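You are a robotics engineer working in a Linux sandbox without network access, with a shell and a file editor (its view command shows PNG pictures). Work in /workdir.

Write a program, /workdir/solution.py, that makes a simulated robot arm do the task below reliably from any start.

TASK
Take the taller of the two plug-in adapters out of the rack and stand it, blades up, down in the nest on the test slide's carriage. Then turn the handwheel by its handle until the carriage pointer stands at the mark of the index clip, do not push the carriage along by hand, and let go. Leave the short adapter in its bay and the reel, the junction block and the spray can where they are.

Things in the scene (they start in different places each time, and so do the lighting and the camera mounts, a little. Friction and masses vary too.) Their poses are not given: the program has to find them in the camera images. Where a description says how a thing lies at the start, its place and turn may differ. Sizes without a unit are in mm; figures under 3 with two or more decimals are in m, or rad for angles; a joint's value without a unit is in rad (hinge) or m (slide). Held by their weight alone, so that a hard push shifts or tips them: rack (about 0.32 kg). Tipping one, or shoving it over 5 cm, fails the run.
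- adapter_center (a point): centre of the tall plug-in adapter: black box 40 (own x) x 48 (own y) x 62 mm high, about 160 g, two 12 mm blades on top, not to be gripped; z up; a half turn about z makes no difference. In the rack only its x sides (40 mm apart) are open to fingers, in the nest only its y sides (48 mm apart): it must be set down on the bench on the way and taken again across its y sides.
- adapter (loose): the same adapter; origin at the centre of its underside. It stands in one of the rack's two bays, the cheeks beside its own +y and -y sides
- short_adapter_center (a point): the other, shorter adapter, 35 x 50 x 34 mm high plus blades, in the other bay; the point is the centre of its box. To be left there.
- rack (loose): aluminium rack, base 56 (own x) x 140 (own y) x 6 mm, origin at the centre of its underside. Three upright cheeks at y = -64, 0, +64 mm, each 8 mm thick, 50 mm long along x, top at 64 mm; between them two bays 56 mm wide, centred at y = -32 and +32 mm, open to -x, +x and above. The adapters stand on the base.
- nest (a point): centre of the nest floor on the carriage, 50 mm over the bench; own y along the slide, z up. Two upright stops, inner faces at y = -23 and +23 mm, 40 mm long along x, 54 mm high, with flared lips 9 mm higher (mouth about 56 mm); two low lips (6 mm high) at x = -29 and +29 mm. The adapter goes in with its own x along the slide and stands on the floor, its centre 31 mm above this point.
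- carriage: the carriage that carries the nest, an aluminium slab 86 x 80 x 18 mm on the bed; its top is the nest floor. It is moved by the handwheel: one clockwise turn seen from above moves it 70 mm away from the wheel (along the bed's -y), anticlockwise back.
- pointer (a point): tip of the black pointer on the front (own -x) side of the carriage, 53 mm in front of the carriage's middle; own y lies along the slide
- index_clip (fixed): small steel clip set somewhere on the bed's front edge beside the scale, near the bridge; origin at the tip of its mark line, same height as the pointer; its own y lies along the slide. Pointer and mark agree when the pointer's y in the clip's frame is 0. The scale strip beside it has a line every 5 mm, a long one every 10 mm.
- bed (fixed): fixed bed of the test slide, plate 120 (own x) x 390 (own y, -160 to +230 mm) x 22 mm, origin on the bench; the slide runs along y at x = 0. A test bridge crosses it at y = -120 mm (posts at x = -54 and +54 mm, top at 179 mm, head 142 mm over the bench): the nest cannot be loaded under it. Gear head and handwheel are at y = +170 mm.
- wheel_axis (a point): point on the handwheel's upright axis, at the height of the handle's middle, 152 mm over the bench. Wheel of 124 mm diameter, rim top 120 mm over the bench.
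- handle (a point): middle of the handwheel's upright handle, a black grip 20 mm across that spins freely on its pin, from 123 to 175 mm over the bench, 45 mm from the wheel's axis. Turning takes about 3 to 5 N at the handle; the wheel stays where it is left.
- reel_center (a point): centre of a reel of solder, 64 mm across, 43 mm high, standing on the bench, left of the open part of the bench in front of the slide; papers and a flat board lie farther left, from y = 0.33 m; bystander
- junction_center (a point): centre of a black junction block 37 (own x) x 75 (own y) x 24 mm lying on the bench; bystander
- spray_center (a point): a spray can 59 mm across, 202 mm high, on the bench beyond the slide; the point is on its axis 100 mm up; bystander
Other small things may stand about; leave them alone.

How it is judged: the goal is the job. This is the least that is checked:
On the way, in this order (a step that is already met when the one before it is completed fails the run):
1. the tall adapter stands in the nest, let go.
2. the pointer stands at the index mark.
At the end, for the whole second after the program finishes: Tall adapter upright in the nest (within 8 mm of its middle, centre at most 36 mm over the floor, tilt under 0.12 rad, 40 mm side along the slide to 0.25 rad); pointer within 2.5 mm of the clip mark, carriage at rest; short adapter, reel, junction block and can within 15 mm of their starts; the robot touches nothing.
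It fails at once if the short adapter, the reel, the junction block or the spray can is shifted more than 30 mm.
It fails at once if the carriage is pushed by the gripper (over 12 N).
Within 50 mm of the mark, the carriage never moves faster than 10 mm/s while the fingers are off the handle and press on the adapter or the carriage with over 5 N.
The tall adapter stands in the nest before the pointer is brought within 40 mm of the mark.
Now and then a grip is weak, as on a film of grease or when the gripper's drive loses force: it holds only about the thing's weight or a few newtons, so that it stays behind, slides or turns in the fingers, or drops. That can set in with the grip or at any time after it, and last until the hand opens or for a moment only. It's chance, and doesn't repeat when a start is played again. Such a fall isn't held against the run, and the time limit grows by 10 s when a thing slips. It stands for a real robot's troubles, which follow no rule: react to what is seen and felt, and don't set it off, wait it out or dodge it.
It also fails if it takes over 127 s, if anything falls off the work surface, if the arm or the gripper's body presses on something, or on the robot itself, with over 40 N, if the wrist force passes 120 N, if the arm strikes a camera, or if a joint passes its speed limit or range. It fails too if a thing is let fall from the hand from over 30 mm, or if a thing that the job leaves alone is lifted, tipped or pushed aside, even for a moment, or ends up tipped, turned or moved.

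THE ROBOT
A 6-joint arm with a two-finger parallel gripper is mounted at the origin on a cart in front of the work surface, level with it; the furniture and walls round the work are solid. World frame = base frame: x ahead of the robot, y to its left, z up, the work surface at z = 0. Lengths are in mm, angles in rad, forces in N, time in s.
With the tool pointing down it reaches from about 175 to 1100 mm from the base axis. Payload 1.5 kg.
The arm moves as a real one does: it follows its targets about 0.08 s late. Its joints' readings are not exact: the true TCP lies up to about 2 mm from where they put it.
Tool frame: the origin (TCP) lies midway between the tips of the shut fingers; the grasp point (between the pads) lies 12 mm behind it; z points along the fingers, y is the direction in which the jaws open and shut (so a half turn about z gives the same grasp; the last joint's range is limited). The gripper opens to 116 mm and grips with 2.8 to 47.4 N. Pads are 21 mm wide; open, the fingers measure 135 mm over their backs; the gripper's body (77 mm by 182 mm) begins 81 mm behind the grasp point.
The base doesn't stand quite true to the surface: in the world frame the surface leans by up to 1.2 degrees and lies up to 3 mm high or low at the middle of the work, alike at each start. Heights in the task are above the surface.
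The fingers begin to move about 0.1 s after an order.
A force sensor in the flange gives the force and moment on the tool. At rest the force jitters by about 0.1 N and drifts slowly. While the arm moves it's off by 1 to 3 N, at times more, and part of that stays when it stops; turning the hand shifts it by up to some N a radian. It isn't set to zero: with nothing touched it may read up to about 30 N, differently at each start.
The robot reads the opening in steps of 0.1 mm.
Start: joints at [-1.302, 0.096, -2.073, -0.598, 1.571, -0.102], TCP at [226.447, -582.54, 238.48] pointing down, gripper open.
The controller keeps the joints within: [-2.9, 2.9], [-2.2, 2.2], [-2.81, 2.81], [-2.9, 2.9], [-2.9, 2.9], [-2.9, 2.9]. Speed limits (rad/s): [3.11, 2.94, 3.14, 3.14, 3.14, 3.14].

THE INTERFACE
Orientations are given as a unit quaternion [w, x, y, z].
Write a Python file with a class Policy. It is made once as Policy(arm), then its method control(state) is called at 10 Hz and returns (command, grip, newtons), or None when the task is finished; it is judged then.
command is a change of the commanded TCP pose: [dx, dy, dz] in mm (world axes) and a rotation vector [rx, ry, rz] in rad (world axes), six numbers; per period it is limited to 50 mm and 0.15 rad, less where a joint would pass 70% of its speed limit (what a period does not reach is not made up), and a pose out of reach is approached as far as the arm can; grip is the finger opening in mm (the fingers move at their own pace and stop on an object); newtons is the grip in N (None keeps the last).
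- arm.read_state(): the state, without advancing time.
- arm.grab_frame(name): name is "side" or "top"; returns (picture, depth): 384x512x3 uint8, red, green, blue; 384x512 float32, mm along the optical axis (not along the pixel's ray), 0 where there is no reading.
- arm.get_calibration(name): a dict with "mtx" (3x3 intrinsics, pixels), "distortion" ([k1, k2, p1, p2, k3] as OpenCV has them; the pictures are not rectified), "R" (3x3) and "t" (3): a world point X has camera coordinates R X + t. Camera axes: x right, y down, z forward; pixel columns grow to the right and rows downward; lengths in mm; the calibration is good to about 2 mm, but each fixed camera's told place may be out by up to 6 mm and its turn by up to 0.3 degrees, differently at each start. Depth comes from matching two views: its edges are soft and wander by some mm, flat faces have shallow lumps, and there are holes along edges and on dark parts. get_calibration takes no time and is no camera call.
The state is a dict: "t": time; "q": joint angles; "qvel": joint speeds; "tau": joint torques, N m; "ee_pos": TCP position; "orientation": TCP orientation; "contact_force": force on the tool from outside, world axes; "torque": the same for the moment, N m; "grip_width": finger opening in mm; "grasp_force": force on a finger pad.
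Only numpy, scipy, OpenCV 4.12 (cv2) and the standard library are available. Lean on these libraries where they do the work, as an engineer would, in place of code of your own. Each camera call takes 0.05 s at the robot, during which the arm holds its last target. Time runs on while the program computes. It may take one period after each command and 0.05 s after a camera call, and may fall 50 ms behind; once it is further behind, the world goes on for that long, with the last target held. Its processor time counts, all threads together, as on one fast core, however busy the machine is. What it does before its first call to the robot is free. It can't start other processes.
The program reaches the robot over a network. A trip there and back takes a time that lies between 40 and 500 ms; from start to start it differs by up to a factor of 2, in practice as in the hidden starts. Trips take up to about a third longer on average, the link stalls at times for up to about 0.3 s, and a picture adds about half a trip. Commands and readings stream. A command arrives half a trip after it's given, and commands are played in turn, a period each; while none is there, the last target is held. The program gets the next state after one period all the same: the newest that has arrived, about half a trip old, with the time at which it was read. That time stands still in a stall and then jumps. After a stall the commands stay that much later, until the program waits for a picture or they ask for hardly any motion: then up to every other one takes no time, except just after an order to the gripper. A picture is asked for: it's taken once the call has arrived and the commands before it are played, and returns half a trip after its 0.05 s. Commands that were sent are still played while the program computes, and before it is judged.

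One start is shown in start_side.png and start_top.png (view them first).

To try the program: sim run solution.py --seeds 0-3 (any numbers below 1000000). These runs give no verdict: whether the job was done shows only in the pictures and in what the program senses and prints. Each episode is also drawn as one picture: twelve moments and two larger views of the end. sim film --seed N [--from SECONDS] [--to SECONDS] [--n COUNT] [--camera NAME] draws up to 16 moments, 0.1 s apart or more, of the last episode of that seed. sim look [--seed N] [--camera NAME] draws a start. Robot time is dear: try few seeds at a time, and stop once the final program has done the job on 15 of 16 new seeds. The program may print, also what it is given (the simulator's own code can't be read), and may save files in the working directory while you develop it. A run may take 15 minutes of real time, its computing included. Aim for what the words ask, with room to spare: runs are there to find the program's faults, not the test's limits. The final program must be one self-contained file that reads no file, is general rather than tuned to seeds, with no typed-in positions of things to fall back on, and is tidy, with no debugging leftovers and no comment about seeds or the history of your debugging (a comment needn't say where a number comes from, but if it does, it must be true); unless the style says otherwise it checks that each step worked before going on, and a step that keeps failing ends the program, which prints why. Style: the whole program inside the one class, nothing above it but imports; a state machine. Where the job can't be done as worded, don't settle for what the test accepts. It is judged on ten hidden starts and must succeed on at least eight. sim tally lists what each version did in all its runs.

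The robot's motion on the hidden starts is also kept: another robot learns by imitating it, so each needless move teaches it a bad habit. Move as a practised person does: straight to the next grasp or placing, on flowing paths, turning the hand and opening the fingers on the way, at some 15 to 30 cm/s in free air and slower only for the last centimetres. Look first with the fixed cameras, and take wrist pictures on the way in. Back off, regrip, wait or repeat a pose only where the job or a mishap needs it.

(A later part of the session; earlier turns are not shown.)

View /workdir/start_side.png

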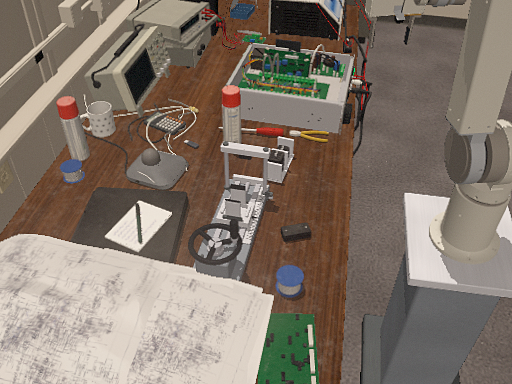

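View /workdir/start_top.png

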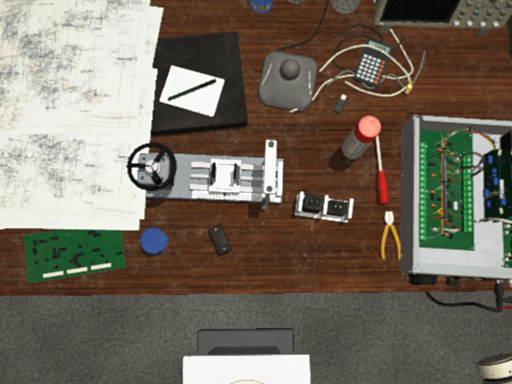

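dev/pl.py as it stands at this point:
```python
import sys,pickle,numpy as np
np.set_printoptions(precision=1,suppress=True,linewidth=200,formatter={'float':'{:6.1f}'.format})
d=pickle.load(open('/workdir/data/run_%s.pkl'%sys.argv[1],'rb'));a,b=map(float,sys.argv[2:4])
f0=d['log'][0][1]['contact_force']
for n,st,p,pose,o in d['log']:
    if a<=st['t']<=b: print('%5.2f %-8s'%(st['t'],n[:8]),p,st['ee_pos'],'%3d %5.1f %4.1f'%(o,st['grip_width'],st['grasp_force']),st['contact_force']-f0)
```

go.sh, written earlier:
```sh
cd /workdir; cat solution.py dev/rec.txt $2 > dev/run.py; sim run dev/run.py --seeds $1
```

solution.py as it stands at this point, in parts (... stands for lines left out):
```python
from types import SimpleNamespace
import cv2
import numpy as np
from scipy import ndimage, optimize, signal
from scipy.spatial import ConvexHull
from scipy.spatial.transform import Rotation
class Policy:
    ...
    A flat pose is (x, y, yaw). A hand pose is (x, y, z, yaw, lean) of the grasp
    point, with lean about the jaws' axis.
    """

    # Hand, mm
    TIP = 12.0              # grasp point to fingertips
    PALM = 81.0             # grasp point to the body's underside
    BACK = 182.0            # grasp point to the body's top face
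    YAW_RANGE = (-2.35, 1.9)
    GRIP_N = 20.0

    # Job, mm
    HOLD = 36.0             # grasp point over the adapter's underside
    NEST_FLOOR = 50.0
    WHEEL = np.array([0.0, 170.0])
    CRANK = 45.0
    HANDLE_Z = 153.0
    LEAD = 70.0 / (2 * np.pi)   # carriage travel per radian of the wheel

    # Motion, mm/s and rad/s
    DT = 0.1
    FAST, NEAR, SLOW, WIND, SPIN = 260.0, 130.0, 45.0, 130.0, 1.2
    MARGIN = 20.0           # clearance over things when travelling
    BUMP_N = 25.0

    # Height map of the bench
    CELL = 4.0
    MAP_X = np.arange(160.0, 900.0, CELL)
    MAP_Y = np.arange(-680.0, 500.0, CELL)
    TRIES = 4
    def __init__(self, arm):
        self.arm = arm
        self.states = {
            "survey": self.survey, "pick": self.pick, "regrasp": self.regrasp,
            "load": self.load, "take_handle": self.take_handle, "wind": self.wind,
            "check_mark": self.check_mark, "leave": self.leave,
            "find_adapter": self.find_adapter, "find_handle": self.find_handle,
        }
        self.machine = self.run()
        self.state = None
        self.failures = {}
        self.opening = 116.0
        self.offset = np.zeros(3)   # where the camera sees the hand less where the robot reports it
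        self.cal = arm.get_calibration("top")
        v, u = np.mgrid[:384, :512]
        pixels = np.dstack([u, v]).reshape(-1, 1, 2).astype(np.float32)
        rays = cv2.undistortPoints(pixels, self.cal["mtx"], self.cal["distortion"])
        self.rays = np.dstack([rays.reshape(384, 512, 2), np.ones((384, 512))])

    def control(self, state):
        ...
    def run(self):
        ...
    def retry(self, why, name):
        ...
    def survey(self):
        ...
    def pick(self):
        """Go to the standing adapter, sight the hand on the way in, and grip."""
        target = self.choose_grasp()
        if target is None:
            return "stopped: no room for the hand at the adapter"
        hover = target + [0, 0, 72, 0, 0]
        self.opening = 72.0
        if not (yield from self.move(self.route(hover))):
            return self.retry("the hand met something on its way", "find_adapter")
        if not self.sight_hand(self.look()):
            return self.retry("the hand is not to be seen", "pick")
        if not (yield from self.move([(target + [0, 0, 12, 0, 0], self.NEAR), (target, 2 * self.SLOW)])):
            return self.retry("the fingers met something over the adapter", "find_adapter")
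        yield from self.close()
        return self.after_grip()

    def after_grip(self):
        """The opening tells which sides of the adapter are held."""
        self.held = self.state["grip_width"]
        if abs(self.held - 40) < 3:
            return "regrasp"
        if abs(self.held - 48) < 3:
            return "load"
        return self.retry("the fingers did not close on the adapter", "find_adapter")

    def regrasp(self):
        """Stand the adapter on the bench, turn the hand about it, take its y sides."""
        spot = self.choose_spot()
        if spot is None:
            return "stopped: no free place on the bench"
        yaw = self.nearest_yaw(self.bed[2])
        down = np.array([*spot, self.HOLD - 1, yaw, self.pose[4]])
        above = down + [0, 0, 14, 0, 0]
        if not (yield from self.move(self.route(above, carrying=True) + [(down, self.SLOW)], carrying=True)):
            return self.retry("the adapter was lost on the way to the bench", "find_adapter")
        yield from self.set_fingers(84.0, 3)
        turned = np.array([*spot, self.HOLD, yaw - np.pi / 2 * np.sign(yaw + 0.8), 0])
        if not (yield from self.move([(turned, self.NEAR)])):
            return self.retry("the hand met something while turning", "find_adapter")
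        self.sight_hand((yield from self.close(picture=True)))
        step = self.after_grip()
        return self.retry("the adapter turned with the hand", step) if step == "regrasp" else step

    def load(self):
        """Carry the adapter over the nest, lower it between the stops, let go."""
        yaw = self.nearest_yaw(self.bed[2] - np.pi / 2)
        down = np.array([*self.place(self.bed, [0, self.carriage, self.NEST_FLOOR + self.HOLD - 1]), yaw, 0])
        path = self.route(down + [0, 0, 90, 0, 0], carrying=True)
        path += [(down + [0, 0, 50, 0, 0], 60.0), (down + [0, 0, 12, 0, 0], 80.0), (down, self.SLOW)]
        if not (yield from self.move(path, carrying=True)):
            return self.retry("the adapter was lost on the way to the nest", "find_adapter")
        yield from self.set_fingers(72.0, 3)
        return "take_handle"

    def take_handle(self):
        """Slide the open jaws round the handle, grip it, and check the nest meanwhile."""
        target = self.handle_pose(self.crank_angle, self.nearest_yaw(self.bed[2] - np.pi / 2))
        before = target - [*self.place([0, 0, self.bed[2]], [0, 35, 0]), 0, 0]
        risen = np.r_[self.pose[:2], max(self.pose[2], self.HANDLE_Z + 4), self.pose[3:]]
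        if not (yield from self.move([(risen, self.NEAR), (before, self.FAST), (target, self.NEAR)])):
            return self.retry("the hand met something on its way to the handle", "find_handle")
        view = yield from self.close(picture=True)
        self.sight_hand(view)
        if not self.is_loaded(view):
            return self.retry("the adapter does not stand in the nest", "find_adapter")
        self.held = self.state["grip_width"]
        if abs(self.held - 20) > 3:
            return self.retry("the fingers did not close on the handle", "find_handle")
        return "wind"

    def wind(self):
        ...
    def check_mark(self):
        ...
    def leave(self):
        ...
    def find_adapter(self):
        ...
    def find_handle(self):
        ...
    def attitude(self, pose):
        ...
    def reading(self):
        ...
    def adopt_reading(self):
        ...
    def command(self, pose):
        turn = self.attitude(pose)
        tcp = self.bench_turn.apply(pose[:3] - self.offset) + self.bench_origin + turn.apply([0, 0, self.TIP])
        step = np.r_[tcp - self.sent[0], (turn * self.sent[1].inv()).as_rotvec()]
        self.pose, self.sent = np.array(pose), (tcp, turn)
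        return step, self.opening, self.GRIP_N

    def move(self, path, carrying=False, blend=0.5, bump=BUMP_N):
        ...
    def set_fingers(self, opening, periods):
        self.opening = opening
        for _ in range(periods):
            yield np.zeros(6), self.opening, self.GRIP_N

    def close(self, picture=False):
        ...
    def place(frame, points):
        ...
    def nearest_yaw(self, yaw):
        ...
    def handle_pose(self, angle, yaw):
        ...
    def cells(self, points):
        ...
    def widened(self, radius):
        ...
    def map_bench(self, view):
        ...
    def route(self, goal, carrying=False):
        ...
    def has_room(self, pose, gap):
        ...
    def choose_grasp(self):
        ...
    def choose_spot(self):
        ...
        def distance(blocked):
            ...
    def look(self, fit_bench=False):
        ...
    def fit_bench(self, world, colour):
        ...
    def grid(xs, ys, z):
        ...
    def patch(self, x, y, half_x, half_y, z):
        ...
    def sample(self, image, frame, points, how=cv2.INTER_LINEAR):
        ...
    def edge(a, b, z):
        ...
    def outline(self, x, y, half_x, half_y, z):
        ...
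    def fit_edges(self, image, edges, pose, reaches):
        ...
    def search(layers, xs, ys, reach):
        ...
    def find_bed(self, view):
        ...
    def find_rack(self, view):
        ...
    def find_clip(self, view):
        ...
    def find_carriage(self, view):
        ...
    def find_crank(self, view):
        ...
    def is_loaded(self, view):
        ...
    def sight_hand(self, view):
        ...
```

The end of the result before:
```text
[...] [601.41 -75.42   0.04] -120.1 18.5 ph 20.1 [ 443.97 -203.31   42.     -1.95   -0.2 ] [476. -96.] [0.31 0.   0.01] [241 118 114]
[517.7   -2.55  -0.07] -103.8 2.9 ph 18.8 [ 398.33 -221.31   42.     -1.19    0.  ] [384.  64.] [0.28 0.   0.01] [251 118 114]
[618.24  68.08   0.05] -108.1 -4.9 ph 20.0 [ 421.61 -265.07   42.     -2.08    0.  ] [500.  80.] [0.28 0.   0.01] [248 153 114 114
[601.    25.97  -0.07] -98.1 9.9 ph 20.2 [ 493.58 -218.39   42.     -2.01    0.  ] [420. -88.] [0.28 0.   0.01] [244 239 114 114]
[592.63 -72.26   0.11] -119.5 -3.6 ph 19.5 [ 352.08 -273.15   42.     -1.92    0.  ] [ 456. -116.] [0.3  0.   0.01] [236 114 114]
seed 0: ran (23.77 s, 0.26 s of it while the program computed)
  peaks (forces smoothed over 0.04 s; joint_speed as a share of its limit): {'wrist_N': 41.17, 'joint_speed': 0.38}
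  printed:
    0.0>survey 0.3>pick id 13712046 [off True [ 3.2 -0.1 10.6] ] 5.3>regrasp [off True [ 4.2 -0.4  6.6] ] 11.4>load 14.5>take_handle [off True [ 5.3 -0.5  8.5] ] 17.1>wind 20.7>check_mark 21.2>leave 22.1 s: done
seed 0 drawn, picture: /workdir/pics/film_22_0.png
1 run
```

```bash
cd /workdir; python3 dev/pl.py 13712046 2.5 23
```

View /workdir/pics/film_22_0.png

```text
 2.51 pick     [ 458.3 -290.4  106.8] [ 427.6 -333.7  139.1]  72  72.0  0.0 [   2.5   -2.4   -0.6]
 2.57 pick     [ 458.2 -290.4  106.0] [ 435.8 -323.2  132.3]  72  72.0  0.0 [   3.8   -2.0    0.4]
 3.20 pick     [ 458.0 -290.4  102.0] [ 458.5 -291.1  108.5]  72  72.0  0.0 [   3.9   -2.4    0.0]
 3.33 pick     [ 457.5 -290.4   93.0] [ 458.4 -291.0  107.9]  72  72.0  0.0 [   4.0   -2.1    0.1]
 3.45 pick     [ 456.7 -290.3   80.8] [ 458.3 -290.9  107.7]  72  72.0  0.0 [   3.9   -2.1    0.1]
 3.53 pick     [ 455.9 -290.3   67.9] [ 458.4 -290.9  107.6]  72  72.0  0.0 [   4.0   -1.8    0.2]
 3.66 pick     [ 455.2 -290.3   54.9] [ 458.8 -291.3  106.8]  72  72.0  0.0 [   3.9   -2.3    0.3]
 3.71 pick     [ 454.5 -290.2   42.7] [ 458.9 -291.3  105.3]  72  72.0  0.0 [   3.9   -2.2    0.4]
 3.80 pick     [ 454.0 -290.2   32.7] [ 458.7 -291.2   99.2]  72  72.0  0.0 [   4.2   -2.2    1.0]
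 3.95 pick     [ 453.9 -290.2   26.7] [ 456.8 -289.6   81.7]  72  72.0  0.0 [   3.9   -1.6   -0.9]
 4.01 pick     [ 453.8 -290.2   24.5] [ 456.1 -289.1   76.8]  72  72.0  0.0 [   3.8   -1.1    0.1]
 4.13 pick     [ 453.8 -290.2   24.2] [ 457.0 -289.8   64.3]  72  72.0  0.0 [   4.3   -3.5    0.5]
 4.24 pick     [ 453.8 -290.2   24.2] [ 455.9 -288.9   49.6]   0  72.0  0.0 [   4.1   -2.4    0.7]
 4.33 pick     [ 453.8 -290.2   24.2] [ 455.1 -288.3   38.5]   0  72.0  0.0 [   3.5   -1.8   -0.1]
 4.42 pick     [ 453.8 -290.2   24.2] [ 454.4 -288.3   30.1]   0  72.0  0.0 [   3.8   -1.7   -0.2]
 4.47 pick     [ 453.8 -290.2   24.2] [ 454.0 -288.5   27.1]   0  72.0  0.0 [   4.3   -1.3   -0.5]
 4.65 pick     [ 453.8 -290.2   24.2] [ 453.7 -289.7   24.4]   0  72.0  0.0 [   4.1   -1.7    0.2]
 4.70 pick     [ 453.8 -290.2   24.2] [ 453.6 -289.9   24.5]   0  72.0  0.0 [   3.8   -1.7    0.3]
 4.84 pick     [ 453.8 -290.2   24.2] [ 453.5 -290.2   24.5]   0  60.9  0.0 [   3.9   -1.5    0.2]
 4.91 pick     [ 453.8 -290.2   24.2] [ 453.5 -290.2   24.5]   0  52.5  0.0 [   4.1   -1.7   -0.1]
 4.97 pick     [ 453.8 -290.2   24.2] [ 453.5 -290.2   24.5]   0  43.8  0.0 [   3.9   -1.8   -0.2]
 5.14 pick     [ 453.8 -290.2   24.2] [ 453.4 -290.3   24.5]   0  40.0 19.9 [   4.0   -1.6   -0.1]
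 5.26 regrasp  [ 453.8 -290.2   25.0] [ 453.4 -290.3   24.5]   0  40.0 19.9 [   4.0   -1.7    0.1]
 5.30 regrasp  [ 453.9 -290.2   29.1] [ 453.4 -290.2   24.5]   0  40.0 19.9 [   4.1   -1.5   -0.1]
 5.46 regrasp  [ 454.0 -290.2   38.0] [ 453.4 -290.3   24.5]   0  40.0 19.9 [   3.9   -1.9   -0.0]
 5.55 regrasp  [ 454.2 -290.2   50.2] [ 453.4 -290.3   24.5]   0  40.0 19.9 [   4.1   -1.8    0.3]
 5.62 regrasp  [ 454.4 -290.3   63.2] [ 453.4 -290.2   24.5]   0  40.0 19.9 [   4.0   -1.4    0.1]
 5.72 regrasp  [ 454.6 -290.3   76.2] [ 453.4 -290.3   24.5]   0  40.0 19.9 [   4.0   -1.4   -0.2]
 5.83 regrasp  [ 454.9 -290.0   89.1] [ 453.9 -290.6   25.9]   0  40.0 19.9 [   4.3   -1.9   -2.4]
 5.94 regrasp  [ 455.3 -285.8  100.0] [ 453.4 -290.3   31.3]   0  40.0 19.9 [   4.4   -1.8   -3.1]
 6.06 regrasp  [ 456.2 -272.8  106.4] [ 453.7 -290.5   44.3]   0  40.0 19.9 [   4.4   -1.7   -2.7]
 6.12 regrasp  [ 457.6 -250.9  108.3] [ 453.9 -290.7   53.4]   0  40.0 19.9 [   3.9   -1.8   -2.3]
 6.24 regrasp  [ 459.2 -225.3  108.1] [ 453.3 -290.2   68.6]   0  40.0 19.9 [   3.3   -1.8   -2.4]
 6.34 regrasp  [ 460.8 -199.4  107.4] [ 452.4 -289.4   80.8]   0  40.0 19.9 [   3.7   -2.0   -2.4]
 6.43 regrasp  [ 462.5 -173.4  106.8] [ 452.2 -289.3   92.2]   0  40.0 19.9 [   3.6   -2.1   -2.5]
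 6.55 regrasp  [ 464.1 -147.5  106.1] [ 454.6 -284.7  105.5]   0  40.0 19.9 [   2.1   -3.2   -2.6]
 6.59 regrasp  [ 465.7 -121.5  105.5] [ 457.0 -280.6  109.8]   0  40.0 19.9 [   3.1   -3.7   -2.1]
 6.69 regrasp  [ 467.3  -95.6  104.8] [ 460.8 -261.8  114.5]   0  40.0 19.9 [   4.9   -2.3   -0.9]
 6.86 regrasp  [ 468.9  -69.7  104.1] [ 461.4 -216.7  111.6]   0  40.0 19.9 [   1.9   -1.1   -0.9]
 6.94 regrasp  [ 470.6  -43.7  103.5] [ 462.0 -194.1  110.1]   0  40.0 19.9 [   0.4   -0.2   -1.7]
 7.03 regrasp  [ 472.2  -17.8  102.8] [ 463.8 -170.3  109.5]   0  40.0 19.9 [   0.7   -1.3   -1.5]
 7.16 regrasp  [ 473.8    8.2  102.1] [ 466.2 -137.7  108.7]   0  40.0 19.9 [  -0.7    1.3   -0.2]
 7.26 regrasp  [ 475.4   33.9  101.2] [ 467.9 -111.7  108.1]   0  40.0 19.9 [  -2.6    0.7   -2.2]
 7.34 regrasp  [ 476.7   56.3   96.7] [ 469.4  -90.0  107.5]   0  40.0 19.9 [  -1.7   -0.9   -1.6]
 7.45 regrasp  [ 477.4   70.9   83.7] [ 471.4  -61.8  106.8]   0  40.0 19.9 [  -4.5    0.6   -1.9]
 7.55 regrasp  [ 477.5   77.2   63.4] [ 473.2  -35.8  106.3]   0  40.0 19.9 [  -4.3   -0.4   -2.1]
 7.65 regrasp  [ 477.3   79.3   44.1] [ 474.9   -9.7  106.6]   0  40.0 19.9 [  -6.6   -1.9   -2.0]
 7.71 regrasp  [ 477.2   79.9   32.0] [ 475.3    5.5  106.5]   0  40.0 19.9 [  -6.6   -0.7   -1.7]
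 7.85 regrasp  [ 477.1   80.0   25.5] [ 474.1   41.0  102.3]   0  40.0 19.9 [  -7.0   -1.9   -1.3]
 7.96 regrasp  [ 477.0   80.0   21.3] [ 476.4   61.7   94.5]   0  40.0 19.9 [  -8.2   -1.9   -0.8]
 8.04 regrasp  [ 477.0   80.0   18.6] [ 477.9   71.2   81.9]   0  40.0 19.9 [  -8.5   -2.0   -1.2]
 8.15 regrasp  [ 477.0   80.0   17.6] [ 478.5   76.1   59.8]   0  40.0 19.9 [  -9.0   -3.2   -1.7]
 8.25 regrasp  [ 477.0   80.0   17.5] [ 477.3   76.9   41.5]   0  40.0 19.9 [  -8.2   -3.5   -2.1]
 8.36 regrasp  [ 477.0   80.0   17.5] [ 476.6   77.0   30.3]  84  40.0 19.9 [  -8.5   -3.9   -2.0]
 8.46 regrasp  [ 477.0   80.0   17.5] [ 477.0   77.5   25.5]  84  40.0 19.9 [  -8.3   -2.9   -1.3]
 8.50 regrasp  [ 477.0   80.0   17.5] [ 477.0   77.8   23.9]  84  40.0 19.9 [  -8.0   -2.8   -1.6]
 8.59 regrasp  [ 477.0   80.0   17.5] [ 476.6   78.5   20.9]  84  40.0 19.9 [  -8.3   -3.1   -1.9]
 8.76 regrasp  [ 477.0   80.0   17.5] [ 476.0   79.3   18.4]  84  40.0 19.9 [  -7.9   -2.9   -1.5]
 8.86 regrasp  [ 477.0   80.0   17.6] [ 476.4   79.5   18.5]  84  41.5  0.0 [  -8.3   -3.1    0.1]
 8.96 regrasp  [ 477.0   80.0   17.6] [ 477.6   79.6   19.0]  84  52.1  0.0 [  -8.4   -3.4    0.3]
 9.04 regrasp  [ 477.0   80.0   17.7] [ 477.8   79.6   19.0]  84  62.7  0.0 [  -8.6   -3.3    0.3]
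 9.12 regrasp  [ 477.0   80.0   17.8] [ 477.7   79.6   18.8]  84  73.7  0.0 [  -8.6   -3.2    0.5]
 9.22 regrasp  [ 477.0   80.0   17.9] [ 477.7   79.6   18.7]  84  82.5  0.0 [  -8.7   -3.3   -0.0]
 9.32 regrasp  [ 477.0   80.0   17.9] [ 477.6   79.6   18.7]  84  83.8  0.0 [  -7.7   -2.4    0.2]
 9.39 regrasp  [ 477.0   80.0   18.0] [ 477.6   79.6   18.6]  84  83.9  0.0 [  -8.4   -2.3    0.4]
 9.54 regrasp  [ 477.0   80.0   18.1] [ 477.6   79.6   18.6]  84  84.1  0.0 [  -6.5   -1.5   -0.6]
 9.66 regrasp  [ 477.0   80.0   18.2] [ 477.7   79.6   18.7]  84  84.1  0.0 [  -5.3   -1.6    0.5]
 9.74 regrasp  [ 477.0   80.0   18.2] [ 477.6   79.6   18.6]  84  84.1  0.0 [  -5.2   -0.4    0.2]
 9.86 regrasp  [ 477.0   80.0   18.3] [ 477.6   79.6   18.6]  84  84.1  0.0 [  -4.5   -0.2    0.1]
 9.95 regrasp  [ 477.0   80.0   18.4] [ 477.6   79.6   18.6]  84  84.1  0.0 [  -3.1    0.4   -0.1]
10.05 regrasp  [ 477.0   80.0   18.4] [ 477.6   79.6   18.6]  84  84.1  0.0 [  -2.0    1.0   -0.1]
10.14 regrasp  [ 477.0   80.0   18.5] [ 477.6   79.6   18.6]  84  84.1  0.0 [  -0.9    0.7   -0.5]
10.26 regrasp  [ 477.0   80.0   18.5] [ 477.6   79.6   18.6]  84  84.1  0.0 [  -0.7    0.1   -0.3]
10.36 regrasp  [ 477.0   80.0   18.5] [ 477.6   79.6   18.6]  84  84.1  0.0 [   1.2   -1.0    0.1]
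10.46 regrasp  [ 477.0   80.0   18.5] [ 477.6   79.6   18.6]   0  84.1  0.0 [   2.2   -0.5   -0.4]
10.54 regrasp  [ 477.0   80.0   18.5] [ 477.6   79.6   18.6]   0  84.1  0.0 [   3.2   -1.3    0.4]
10.64 regrasp  [ 477.0   80.0   18.5] [ 477.7   79.6   18.7]   0  84.1  0.0 [   3.3   -2.2    0.0]
11.32 regrasp  [ 477.0   80.0   18.5] [ 477.3   79.9   19.1]   0  47.9 19.9 [   2.8   -1.7   -2.4]
11.40 load     [ 477.0   80.0   19.2] [ 477.4   79.9   19.2]   0  47.9 19.9 [   3.0   -1.6   -2.0]
11.50 load     [ 477.1   80.0   23.3] [ 477.4   79.9   19.3]   0  47.9 19.9 [   3.0   -1.4   -2.5]
11.60 load     [ 477.4   80.0   32.7] [ 477.5   79.8   19.4]   0  47.9 19.9 [   3.0   -1.4   -2.3]
11.72 load     [ 479.2   80.0   48.0] [ 477.5   79.8   19.4]   0  47.9 19.9 [   3.1   -1.4   -2.3]
11.82 load     [ 483.7   80.0   68.3] [ 477.6   79.8   19.7]   0  47.9 19.9 [   3.5   -1.6   -2.4]
11.93 load     [ 492.6   80.1   90.1] [ 477.2   79.8   21.1]   0  47.9 19.9 [   3.5   -1.7   -2.5]
12.03 load     [ 507.6   80.3  108.4] [ 477.2   79.8   26.7]   0  47.9 19.9 [   3.3   -2.0   -3.5]
12.09 load     [ 528.3   80.5  122.3] [ 478.3   79.9   33.0]   0  47.9 19.9 [   4.2   -1.2   -2.0]
12.19 load     [ 551.2   80.8  134.3] [ 477.4   79.8   42.1]   0  47.9 19.9 [   3.1   -1.8   -3.5]
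12.31 load     [ 573.4   81.1  145.5] [ 479.6   79.9   62.4]   0  47.9 19.9 [   2.9   -1.5   -2.8]
12.41 load     [ 590.2   81.3  152.5] [ 488.3   80.2   85.3]   0  47.9 19.9 [   1.8   -0.7   -2.5]
12.53 load     [ 598.4   81.4  152.9] [ 505.7   80.8  109.5]   0  47.9 19.9 [   2.0   -0.3   -1.6]
12.62 load     [ 600.1   81.4  148.3] [ 524.3   81.4  124.1]   0  47.9 19.9 [   2.3   -0.8   -0.9]
12.72 load     [ 600.0   81.5  142.3] [ 549.6   82.2  139.7]   0  47.9 19.9 [   3.0   -1.6   -1.3]
12.82 load     [ 599.9   81.5  136.3] [ 570.2   82.9  150.1]   0  47.9 19.9 [   3.1   -1.9   -2.1]
12.92 load     [ 599.8   81.5  130.3] [ 588.7   83.5  158.4]   0  47.9 19.9 [   3.9   -1.9   -1.8]
13.01 load     [ 599.7   81.5  124.1] [ 598.8   83.8  160.2]   0  47.9 19.9 [   4.4   -1.9   -0.7]
13.12 load     [ 599.6   81.5  117.3] [ 599.3   83.8  152.1]   0  47.9 19.9 [   3.0   -1.2   -1.5]
13.22 load     [ 599.5   81.5  109.8] [ 600.8   83.2  147.2]   0  47.9 19.9 [   3.1   -1.6   -1.5]
13.31 load     [ 599.4   81.5  101.9] [ 602.4   82.4  142.3]   0  47.9 19.9 [   3.6   -1.5   -1.4]
13.41 load     [ 599.2   81.5   93.9] [ 601.4   81.7  134.9]   0  47.9 19.9 [   3.5   -1.2   -1.7]
13.43 load     [ 599.1   81.5   86.4] [ 601.0   81.5  133.0]   0  47.9 19.9 [   2.9   -1.1   -1.2]
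13.55 load     [ 599.0   81.6   80.1] [ 600.0   81.1  124.7]   0  47.9 19.9 [   3.3   -1.1   -1.7]
13.72 load     [ 599.0   81.6   75.2] [ 599.9   81.0  112.2]   0  47.9 19.9 [   3.0   -1.2   -1.6]
13.79 load     [ 598.9   81.6   71.8] [ 599.8   81.0  106.9]   0  47.9 19.9 [   2.9   -2.0   -1.1]
13.91 load     [ 598.9   81.6   70.0] [ 599.4   81.0   97.3]   0  47.9 19.9 [   3.1   -1.8   -1.3]
14.01 load     [ 598.9   81.6   69.6] [ 599.2   81.0   89.5]   0  47.9 19.9 [   3.3   -1.4   -1.3]
14.11 load     [ 598.9   81.6   69.6] [ 598.9   81.0   82.6]   0  47.9 19.9 [   3.4   -1.3   -1.2]
14.20 load     [ 598.9   81.6   69.6] [ 598.9   81.0   77.6]  72  47.9 19.9 [   3.4   -1.3   -1.8]
14.32 load     [ 598.9   81.6   69.6] [ 598.9   81.0   72.8]  72  47.9 19.9 [   3.6   -1.3   -1.9]
14.43 load     [ 598.9   81.6   69.6] [ 598.9   81.0   70.9]  72  47.9 19.9 [   3.4   -1.6   -1.9]
14.53 take_han [ 598.9   81.6   70.4] [ 599.0   81.0   70.4]  72  47.9 19.9 [   3.3   -1.6   -1.4]
14.61 take_han [ 598.9   81.6   74.4] [ 599.1   81.0   70.5]  72  47.9 19.9 [   3.3   -1.7   -1.5]
14.69 take_han [ 599.1   81.5   83.3] [ 599.1   81.0   70.5]  72  48.9  0.0 [   3.3   -1.6    0.1]
14.82 take_han [ 599.3   81.5   95.6] [ 599.3   81.0   70.6]  72  63.2  0.0 [   3.4   -1.5    0.3]
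14.93 take_han [ 599.5   81.5  108.6] [ 599.3   81.0   70.6]  72  70.9  0.0 [   3.6   -1.7    0.1]
15.02 take_han [ 599.7   81.8  121.4] [ 599.3   81.0   70.6]  72  71.9  0.0 [   3.1   -1.7    0.2]
15.08 take_han [ 600.1   85.6  132.3] [ 599.4   81.0   70.9]  72  72.0  0.0 [   3.2   -1.2    0.0]
15.18 take_han [ 601.1   98.2  138.5] [ 597.7   80.9   73.8]  72  72.0  0.0 [   3.4   -1.1   -0.8]
15.32 take_han [ 602.7  119.7  139.7] [ 595.6   80.8   88.6]  72  72.0  0.0 [   3.1   -1.5   -0.9]
15.43 take_han [ 604.4  144.4  138.8] [ 595.7   80.8  104.0]  72  72.0  0.0 [   4.3   -1.4   -0.1]
15.47 take_han [ 606.0  166.1  138.0] [ 596.2   80.9  110.0]  72  72.0  0.0 [   3.3   -1.4   -0.5]
15.62 take_han [ 607.5  182.8  137.7] [ 598.1   81.3  129.1]  72  72.0  0.0 [   4.6   -2.7    0.4]
15.72 take_han [ 608.6  194.8  137.6] [ 600.7   89.9  138.0]  72  72.0  0.0 [   3.8   -2.9    0.8]
15.80 take_han [ 609.3  202.1  137.6] [ 602.8  105.6  142.2]  72  72.0  0.0 [   3.9   -2.0    0.4]
15.88 take_han [ 609.5  204.6  137.6] [ 604.6  123.6  144.5]  72  72.0  0.0 [   4.0   -2.1    0.1]
16.00 take_han [ 609.6  204.9  137.6] [ 606.4  154.0  143.5]  72  72.0  0.0 [   3.4   -1.5    0.8]
16.11 take_han [ 609.6  204.9  137.6] [ 607.7  175.4  142.1]   0  72.0  0.0 [   3.5   -1.5    0.5]
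16.22 take_han [ 609.6  204.9  137.6] [ 608.9  190.8  140.7]   0  72.0  0.0 [   3.4   -1.5    0.0]
16.32 take_han [ 609.6  204.9  137.6] [ 609.6  199.6  139.7]   0  72.0  0.0 [   3.3   -1.3    0.0]
16.91 take_han [ 609.6  204.9  137.6] [ 609.8  204.2  138.7]   0  32.9  0.0 [   3.9   -1.8    0.0]
17.05 take_han [ 609.6  204.9  137.6] [ 609.6  204.4  138.6]   0  19.5 20.0 [   2.4   -1.2    1.7]
17.14 wind     [ 606.8  205.4  136.5] [ 609.6  204.4  138.6]   0  19.5 20.0 [   2.3   -0.8    1.9]
17.25 wind     [ 595.8  209.1  136.0] [ 609.7  204.4  138.6]   0  19.5 20.0 [  -0.2   -1.8    5.5]
17.35 wind     [ 585.1  216.3  136.2] [ 609.8  204.4  138.6]   0  19.5 20.0 [   0.2   -2.4    6.0]
17.43 wind     [ 576.9  226.3  136.3] [ 609.8  204.4  138.6]   0  19.5 20.0 [   0.1   -2.4    6.1]
17.56 wind     [ 571.9  238.1  136.4] [ 609.8  204.4  138.6]   0  19.5 20.0 [   0.2   -3.0    5.9]
17.64 wind     [ 570.5  250.9  136.5] [ 609.7  204.5  138.6]   0  19.5 20.0 [   3.7   -8.3    5.8]
17.76 wind     [ 572.8  263.6  136.4] [ 604.3  205.8  138.6]   0  19.5 20.0 [   4.1  -19.7   14.3]
17.85 wind     [ 578.6  275.1  136.4] [ 594.3  209.9  138.6]   0  19.5 20.1 [  -3.9  -26.7   23.5]
17.95 wind     [ 587.4  284.5  136.2] [ 584.0  218.9  138.6]   0  19.5 20.1 [ -11.0  -22.7   27.2]
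18.03 wind     [ 598.5  291.0  136.1] [ 578.0  229.7  138.4]   0  19.5 20.1 [ -16.6  -19.7   30.6]
18.11 wind     [ 611.0  294.0  135.9] [ 573.6  240.5  138.3]   0  19.5 20.1 [ -18.2  -14.5   30.0]
18.25 wind     [ 623.9  293.3  135.7] [ 571.7  261.7  138.5]   0  19.5 20.1 [ -18.3   -3.8   23.2]
18.36 wind     [ 636.0  289.0  135.5] [ 576.8  276.6  138.5]   0  19.5 20.1 [ -14.9    3.6   20.5]
18.38 wind     [ 646.5  281.5  135.3] [ 578.0  278.6  138.5]   0  19.5 20.1 [ -14.1    5.0   19.7]
18.52 wind     [ 654.3  271.2  135.2] [ 592.6  293.0  138.3]   0  19.5 20.0 [  -9.0    9.9   12.0]
18.66 wind     [ 658.9  259.2  135.1] [ 608.4  299.1  138.1]   0  19.5 20.0 [  -0.8    4.9    5.3]
18.76 wind     [ 659.8  246.3  135.0] [ 617.6  299.9  137.9]   0  19.5 20.0 [  -1.2    0.1    9.6]
18.80 wind     [ 657.1  233.7  135.1] [ 622.3  299.4  137.8]   0  19.5 20.0 [  -1.1    1.9    8.1]
18.88 wind     [ 650.9  222.5  135.1] [ 631.4  297.1  137.7]   0  19.5 20.0 [   0.3    3.8    5.7]
19.03 wind     [ 641.7  213.4  135.3] [ 648.5  285.7  137.5]   0  19.5 20.0 [   5.3    7.1    0.9]
19.13 wind     [ 630.3  207.4  135.4] [ 655.8  274.9  137.4]   0  19.5 20.0 [  11.5    7.6   -3.4]
19.24 wind     [ 617.7  204.8  135.6] [ 660.6  261.5  137.0]   0  19.5 20.1 [ -10.3    1.3   15.1]
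19.36 wind     [ 604.9  205.9  135.8] [ 660.3  247.3  137.0]   0  19.5 20.0 [  -4.9    4.0   14.9]
19.46 wind     [ 592.9  210.7  136.0] [ 656.3  235.2  137.1]   0  19.5 20.0 [   0.4    5.3   10.1]
19.54 wind     [ 582.8  218.6  136.2] [ 650.4  226.3  137.3]   0  19.5 20.0 [   4.1    3.8    8.0]
19.63 wind     [ 575.3  229.1  136.3] [ 641.6  218.2  137.4]   0  19.5 20.0 [   6.0    3.3    6.2]
19.71 wind     [ 571.2  241.3  136.4] [ 633.1  213.6  137.6]   0  19.5 20.0 [   7.3    0.7    5.5]
19.78 wind     [ 570.7  254.2  136.5] [ 623.9  210.8  137.7]   0  19.5 20.0 [   7.9    0.3    5.2]
19.96 wind     [ 572.9  264.7  136.4] [ 602.8  211.7  138.2]   0  19.5 20.0 [  10.0    4.9    2.4]
20.03 wind     [ 574.9  269.4  136.4] [ 594.7  215.1  138.3]   0  19.5 20.0 [   9.1   -0.3    3.4]
20.12 wind     [ 577.1  273.3  136.4] [ 586.9  220.6  138.3]   0  19.5 20.0 [   4.6   -7.7    9.8]
20.21 wind     [ 579.6  277.0  136.4] [ 579.9  228.5  138.3]   0  19.5 20.1 [ -11.0  -17.9   23.4]
20.34 wind     [ 582.4  280.3  136.3] [ 572.9  244.4  138.3]   0  19.5 20.1 [ -14.2  -12.2   27.1]
20.43 wind     [ 583.5  281.4  136.3] [ 571.2  256.8  138.5]   0  19.5 20.1 [ -12.4   -5.5   20.3]
20.56 wind     [ 583.5  281.4  136.3] [ 573.2  269.1  138.5]   0  19.5 20.1 [ -14.4    0.2   20.9]
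20.66 leave    [ 583.5  281.4  136.3] [ 575.1  274.2  138.5]  60  19.5 20.1 [ -14.6    2.2   20.4]
21.29 leave    [ 583.5  281.4  136.3] [ 582.2  285.5  138.4]  60  19.5 20.1 [ -12.3    7.9   16.5]
21.39 leave    [ 583.5  281.4  137.1] [ 582.2  285.5  138.4]  60  19.5 20.1 [ -12.6    7.8   16.8]
21.50 leave    [ 583.6  281.4  141.1] [ 582.2  285.5  138.4]  60  19.5 20.1 [ -12.6    7.9   16.5]
21.57 leave    [ 583.7  281.4  150.1] [ 582.2  285.5  138.4]  60  19.5 20.1 [ -12.3    8.1   16.6]
21.67 leave    [ 583.9  281.3  162.3] [ 582.6  284.4  138.3]  60  20.5  0.5 [   2.3   -0.6    1.9]
21.79 leave    [ 584.1  281.3  175.2] [ 582.7  283.4  137.4]  60  33.7  0.0 [   3.4   -0.8   -0.2]
21.88 leave    [ 584.3  281.3  186.5] [ 582.7  283.3  137.3]  60  44.4  0.0 [   3.5   -1.3    0.1]
22.00 leave    [ 584.4  281.3  193.6] [ 580.6  282.4  136.3]  60  58.0  0.0 [   3.2   -1.0   -0.5]
22.10 leave    [ 584.4  281.3  193.6] [ 580.4  281.9  142.9]  60  59.8  0.0 [   3.3   -1.8   -0.6]
```

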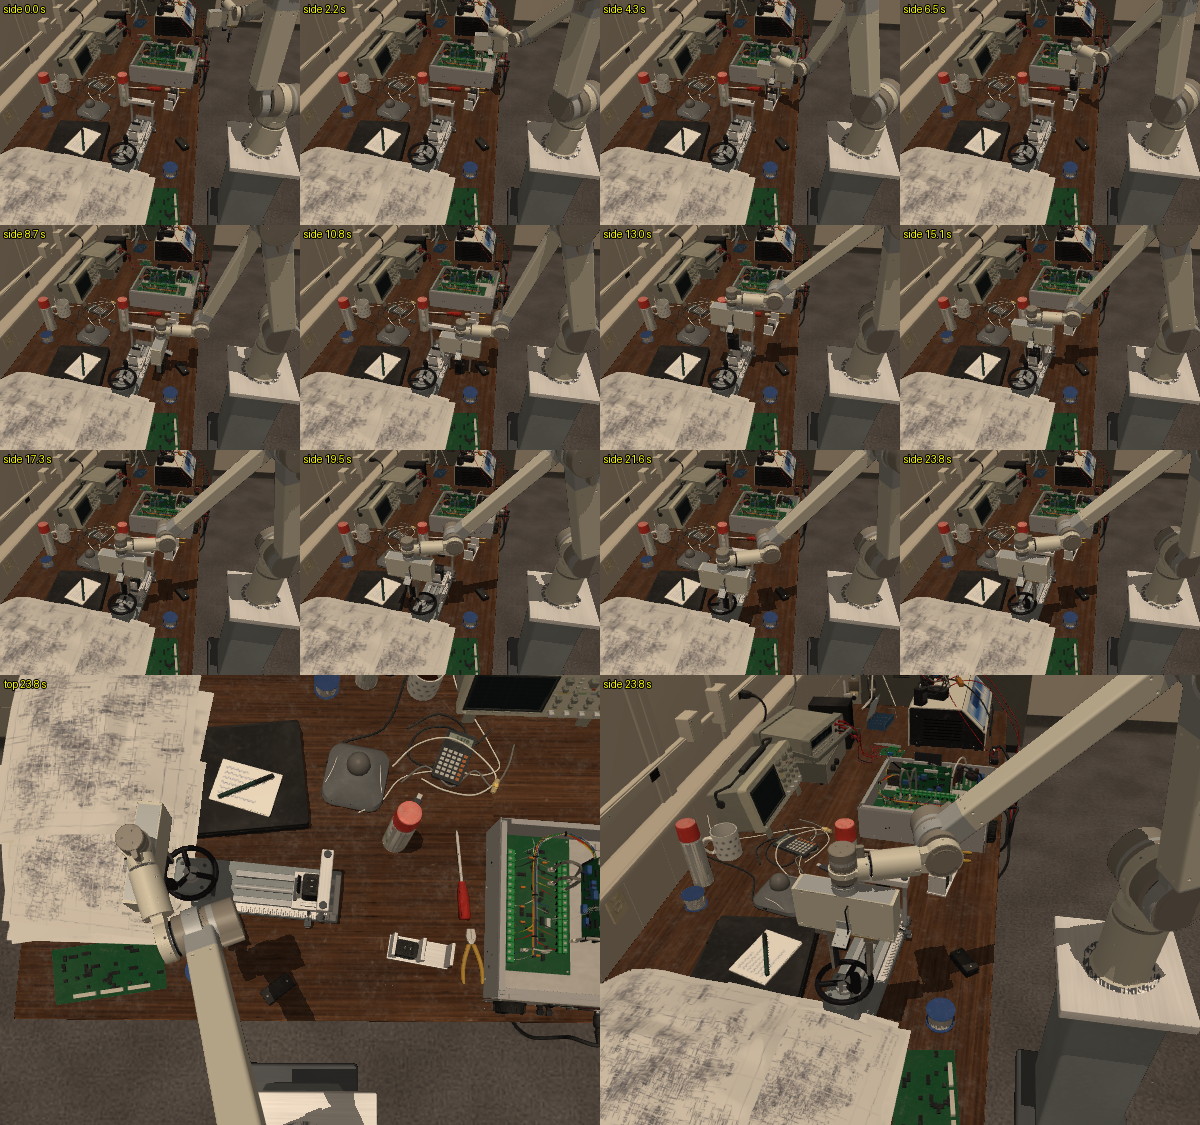

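```bash
cd /workdir; python3 - <<'E'
s=open('solution.py').read()
s=s.replace("BACK = 182.0 ","BACK = 187.0 ").replace("130.0, 45.0, 130.0, 1.2","130.0, 45.0, 100.0, 1.2")
s=s.replace("    GRIP_N = 20.0\n","    ADAPTER_N, HANDLE_N = 20.0, 40.0\n").replace("self.GRIP_N","self.force").replace("        self.opening = 116.0\n","        self.opening, self.force = 116.0, self.ADAPTER_N\n")
s=s.replace("""        view = yield from self.close(picture=True)
        self.sight_hand(view)
""","""        self.force = self.HANDLE_N
        view = yield from self.close(picture=True)
""")
s=s.replace("""        self.held = self.state["grip_width"]
        if abs(self.held - 40)""","""        self.held = self.state["grip_width"]
        self.hold = self.pose[2] - floor
        if abs(self.held - 40)""").replace("def after_grip(self)","def after_grip(self, floor)").replace("return self.after_grip()","return self.after_grip(self.adapter.at[2])").replace("step = self.after_grip()","step = self.after_grip(0)")
s=s.replace("self.HOLD - 1","self.hold - 2").replace("bump=45.0","bump=70.0")
open('solution.py','w').write(s)
E
bash dev/go.sh 1-4
```

```text
seed 1: ran (25.1 s, 0.23 s of it while the program computed)
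  peaks (forces smoothed over 0.04 s; joint_speed as a share of its limit): {'wrist_N': 31.77, 'joint_speed': 0.38}
  printed:
    0.0>survey 0.3>pick id 13825936 [off True [-2.8  5.6 -2.4] ] 5.2>regrasp [off True [-2.4  6.2 -2.8] ] 11.6>load 14.7>take_handle 17.6>wind 21.8>check_mark 22.3>leave 23.4 s: done
seed 2: ran (25.07 s, 0.28 s of it while the program computed)
  peaks (forces smoothed over 0.04 s; joint_speed as a share of its limit): {'wrist_N': 47.98, 'joint_speed': 0.38}
  printed:
    0.0>survey 0.3>pick id 13825916 [off True [5.4 0.8 6.9] ] 5.4>regrasp [off True [5.3 0.7 5.5] ] 11.1>load 14.2>take_handle 16.8>wind 21.8>check_mark 22.4>leave 23.5 s: done
seed 3: ran (14.66 s, 0.23 s of it while the program computed)
  peaks (forces smoothed over 0.04 s; joint_speed as a share of its limit): {'wrist_N': 9.98, 'joint_speed': 0.38}
  printed:
    0.0>survey 0.3>pick id 13825934 [off True [ 0.4 -4.2  1. ] ] 5.5>regrasp [off True [ 1.8 -3.9 -0.9] ] 11.7>load 12.7 s: the adapter was lost on the way to the nest
    12.7>find_adapter 13.2 s: todo
seed 4: ran (25.47 s, 0.23 s of it while the program computed)
  peaks (forces smoothed over 0.04 s; joint_speed as a share of its limit): {'wrist_N': 45.61, 'joint_speed': 0.38}
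  printed:
    0.0>survey 0.3>pick id 13825933 [off True [-4.7  0.  -7.5] ] 5.3>regrasp [off True [ -2.8   1.1 -10. ] ] 11.6>load 14.7>take_handle 17.6>wind 22.1>check_mark 22.7>leave 23.8 s: done
seed 1 drawn, picture: /workdir/pics/film_26_1.png
seed 2 drawn, picture: /workdir/pics/film_26_2.png
seed 3 drawn, picture: /workdir/pics/film_26_3.png
seed 4 drawn, picture: /workdir/pics/film_26_4.png
4 run
```

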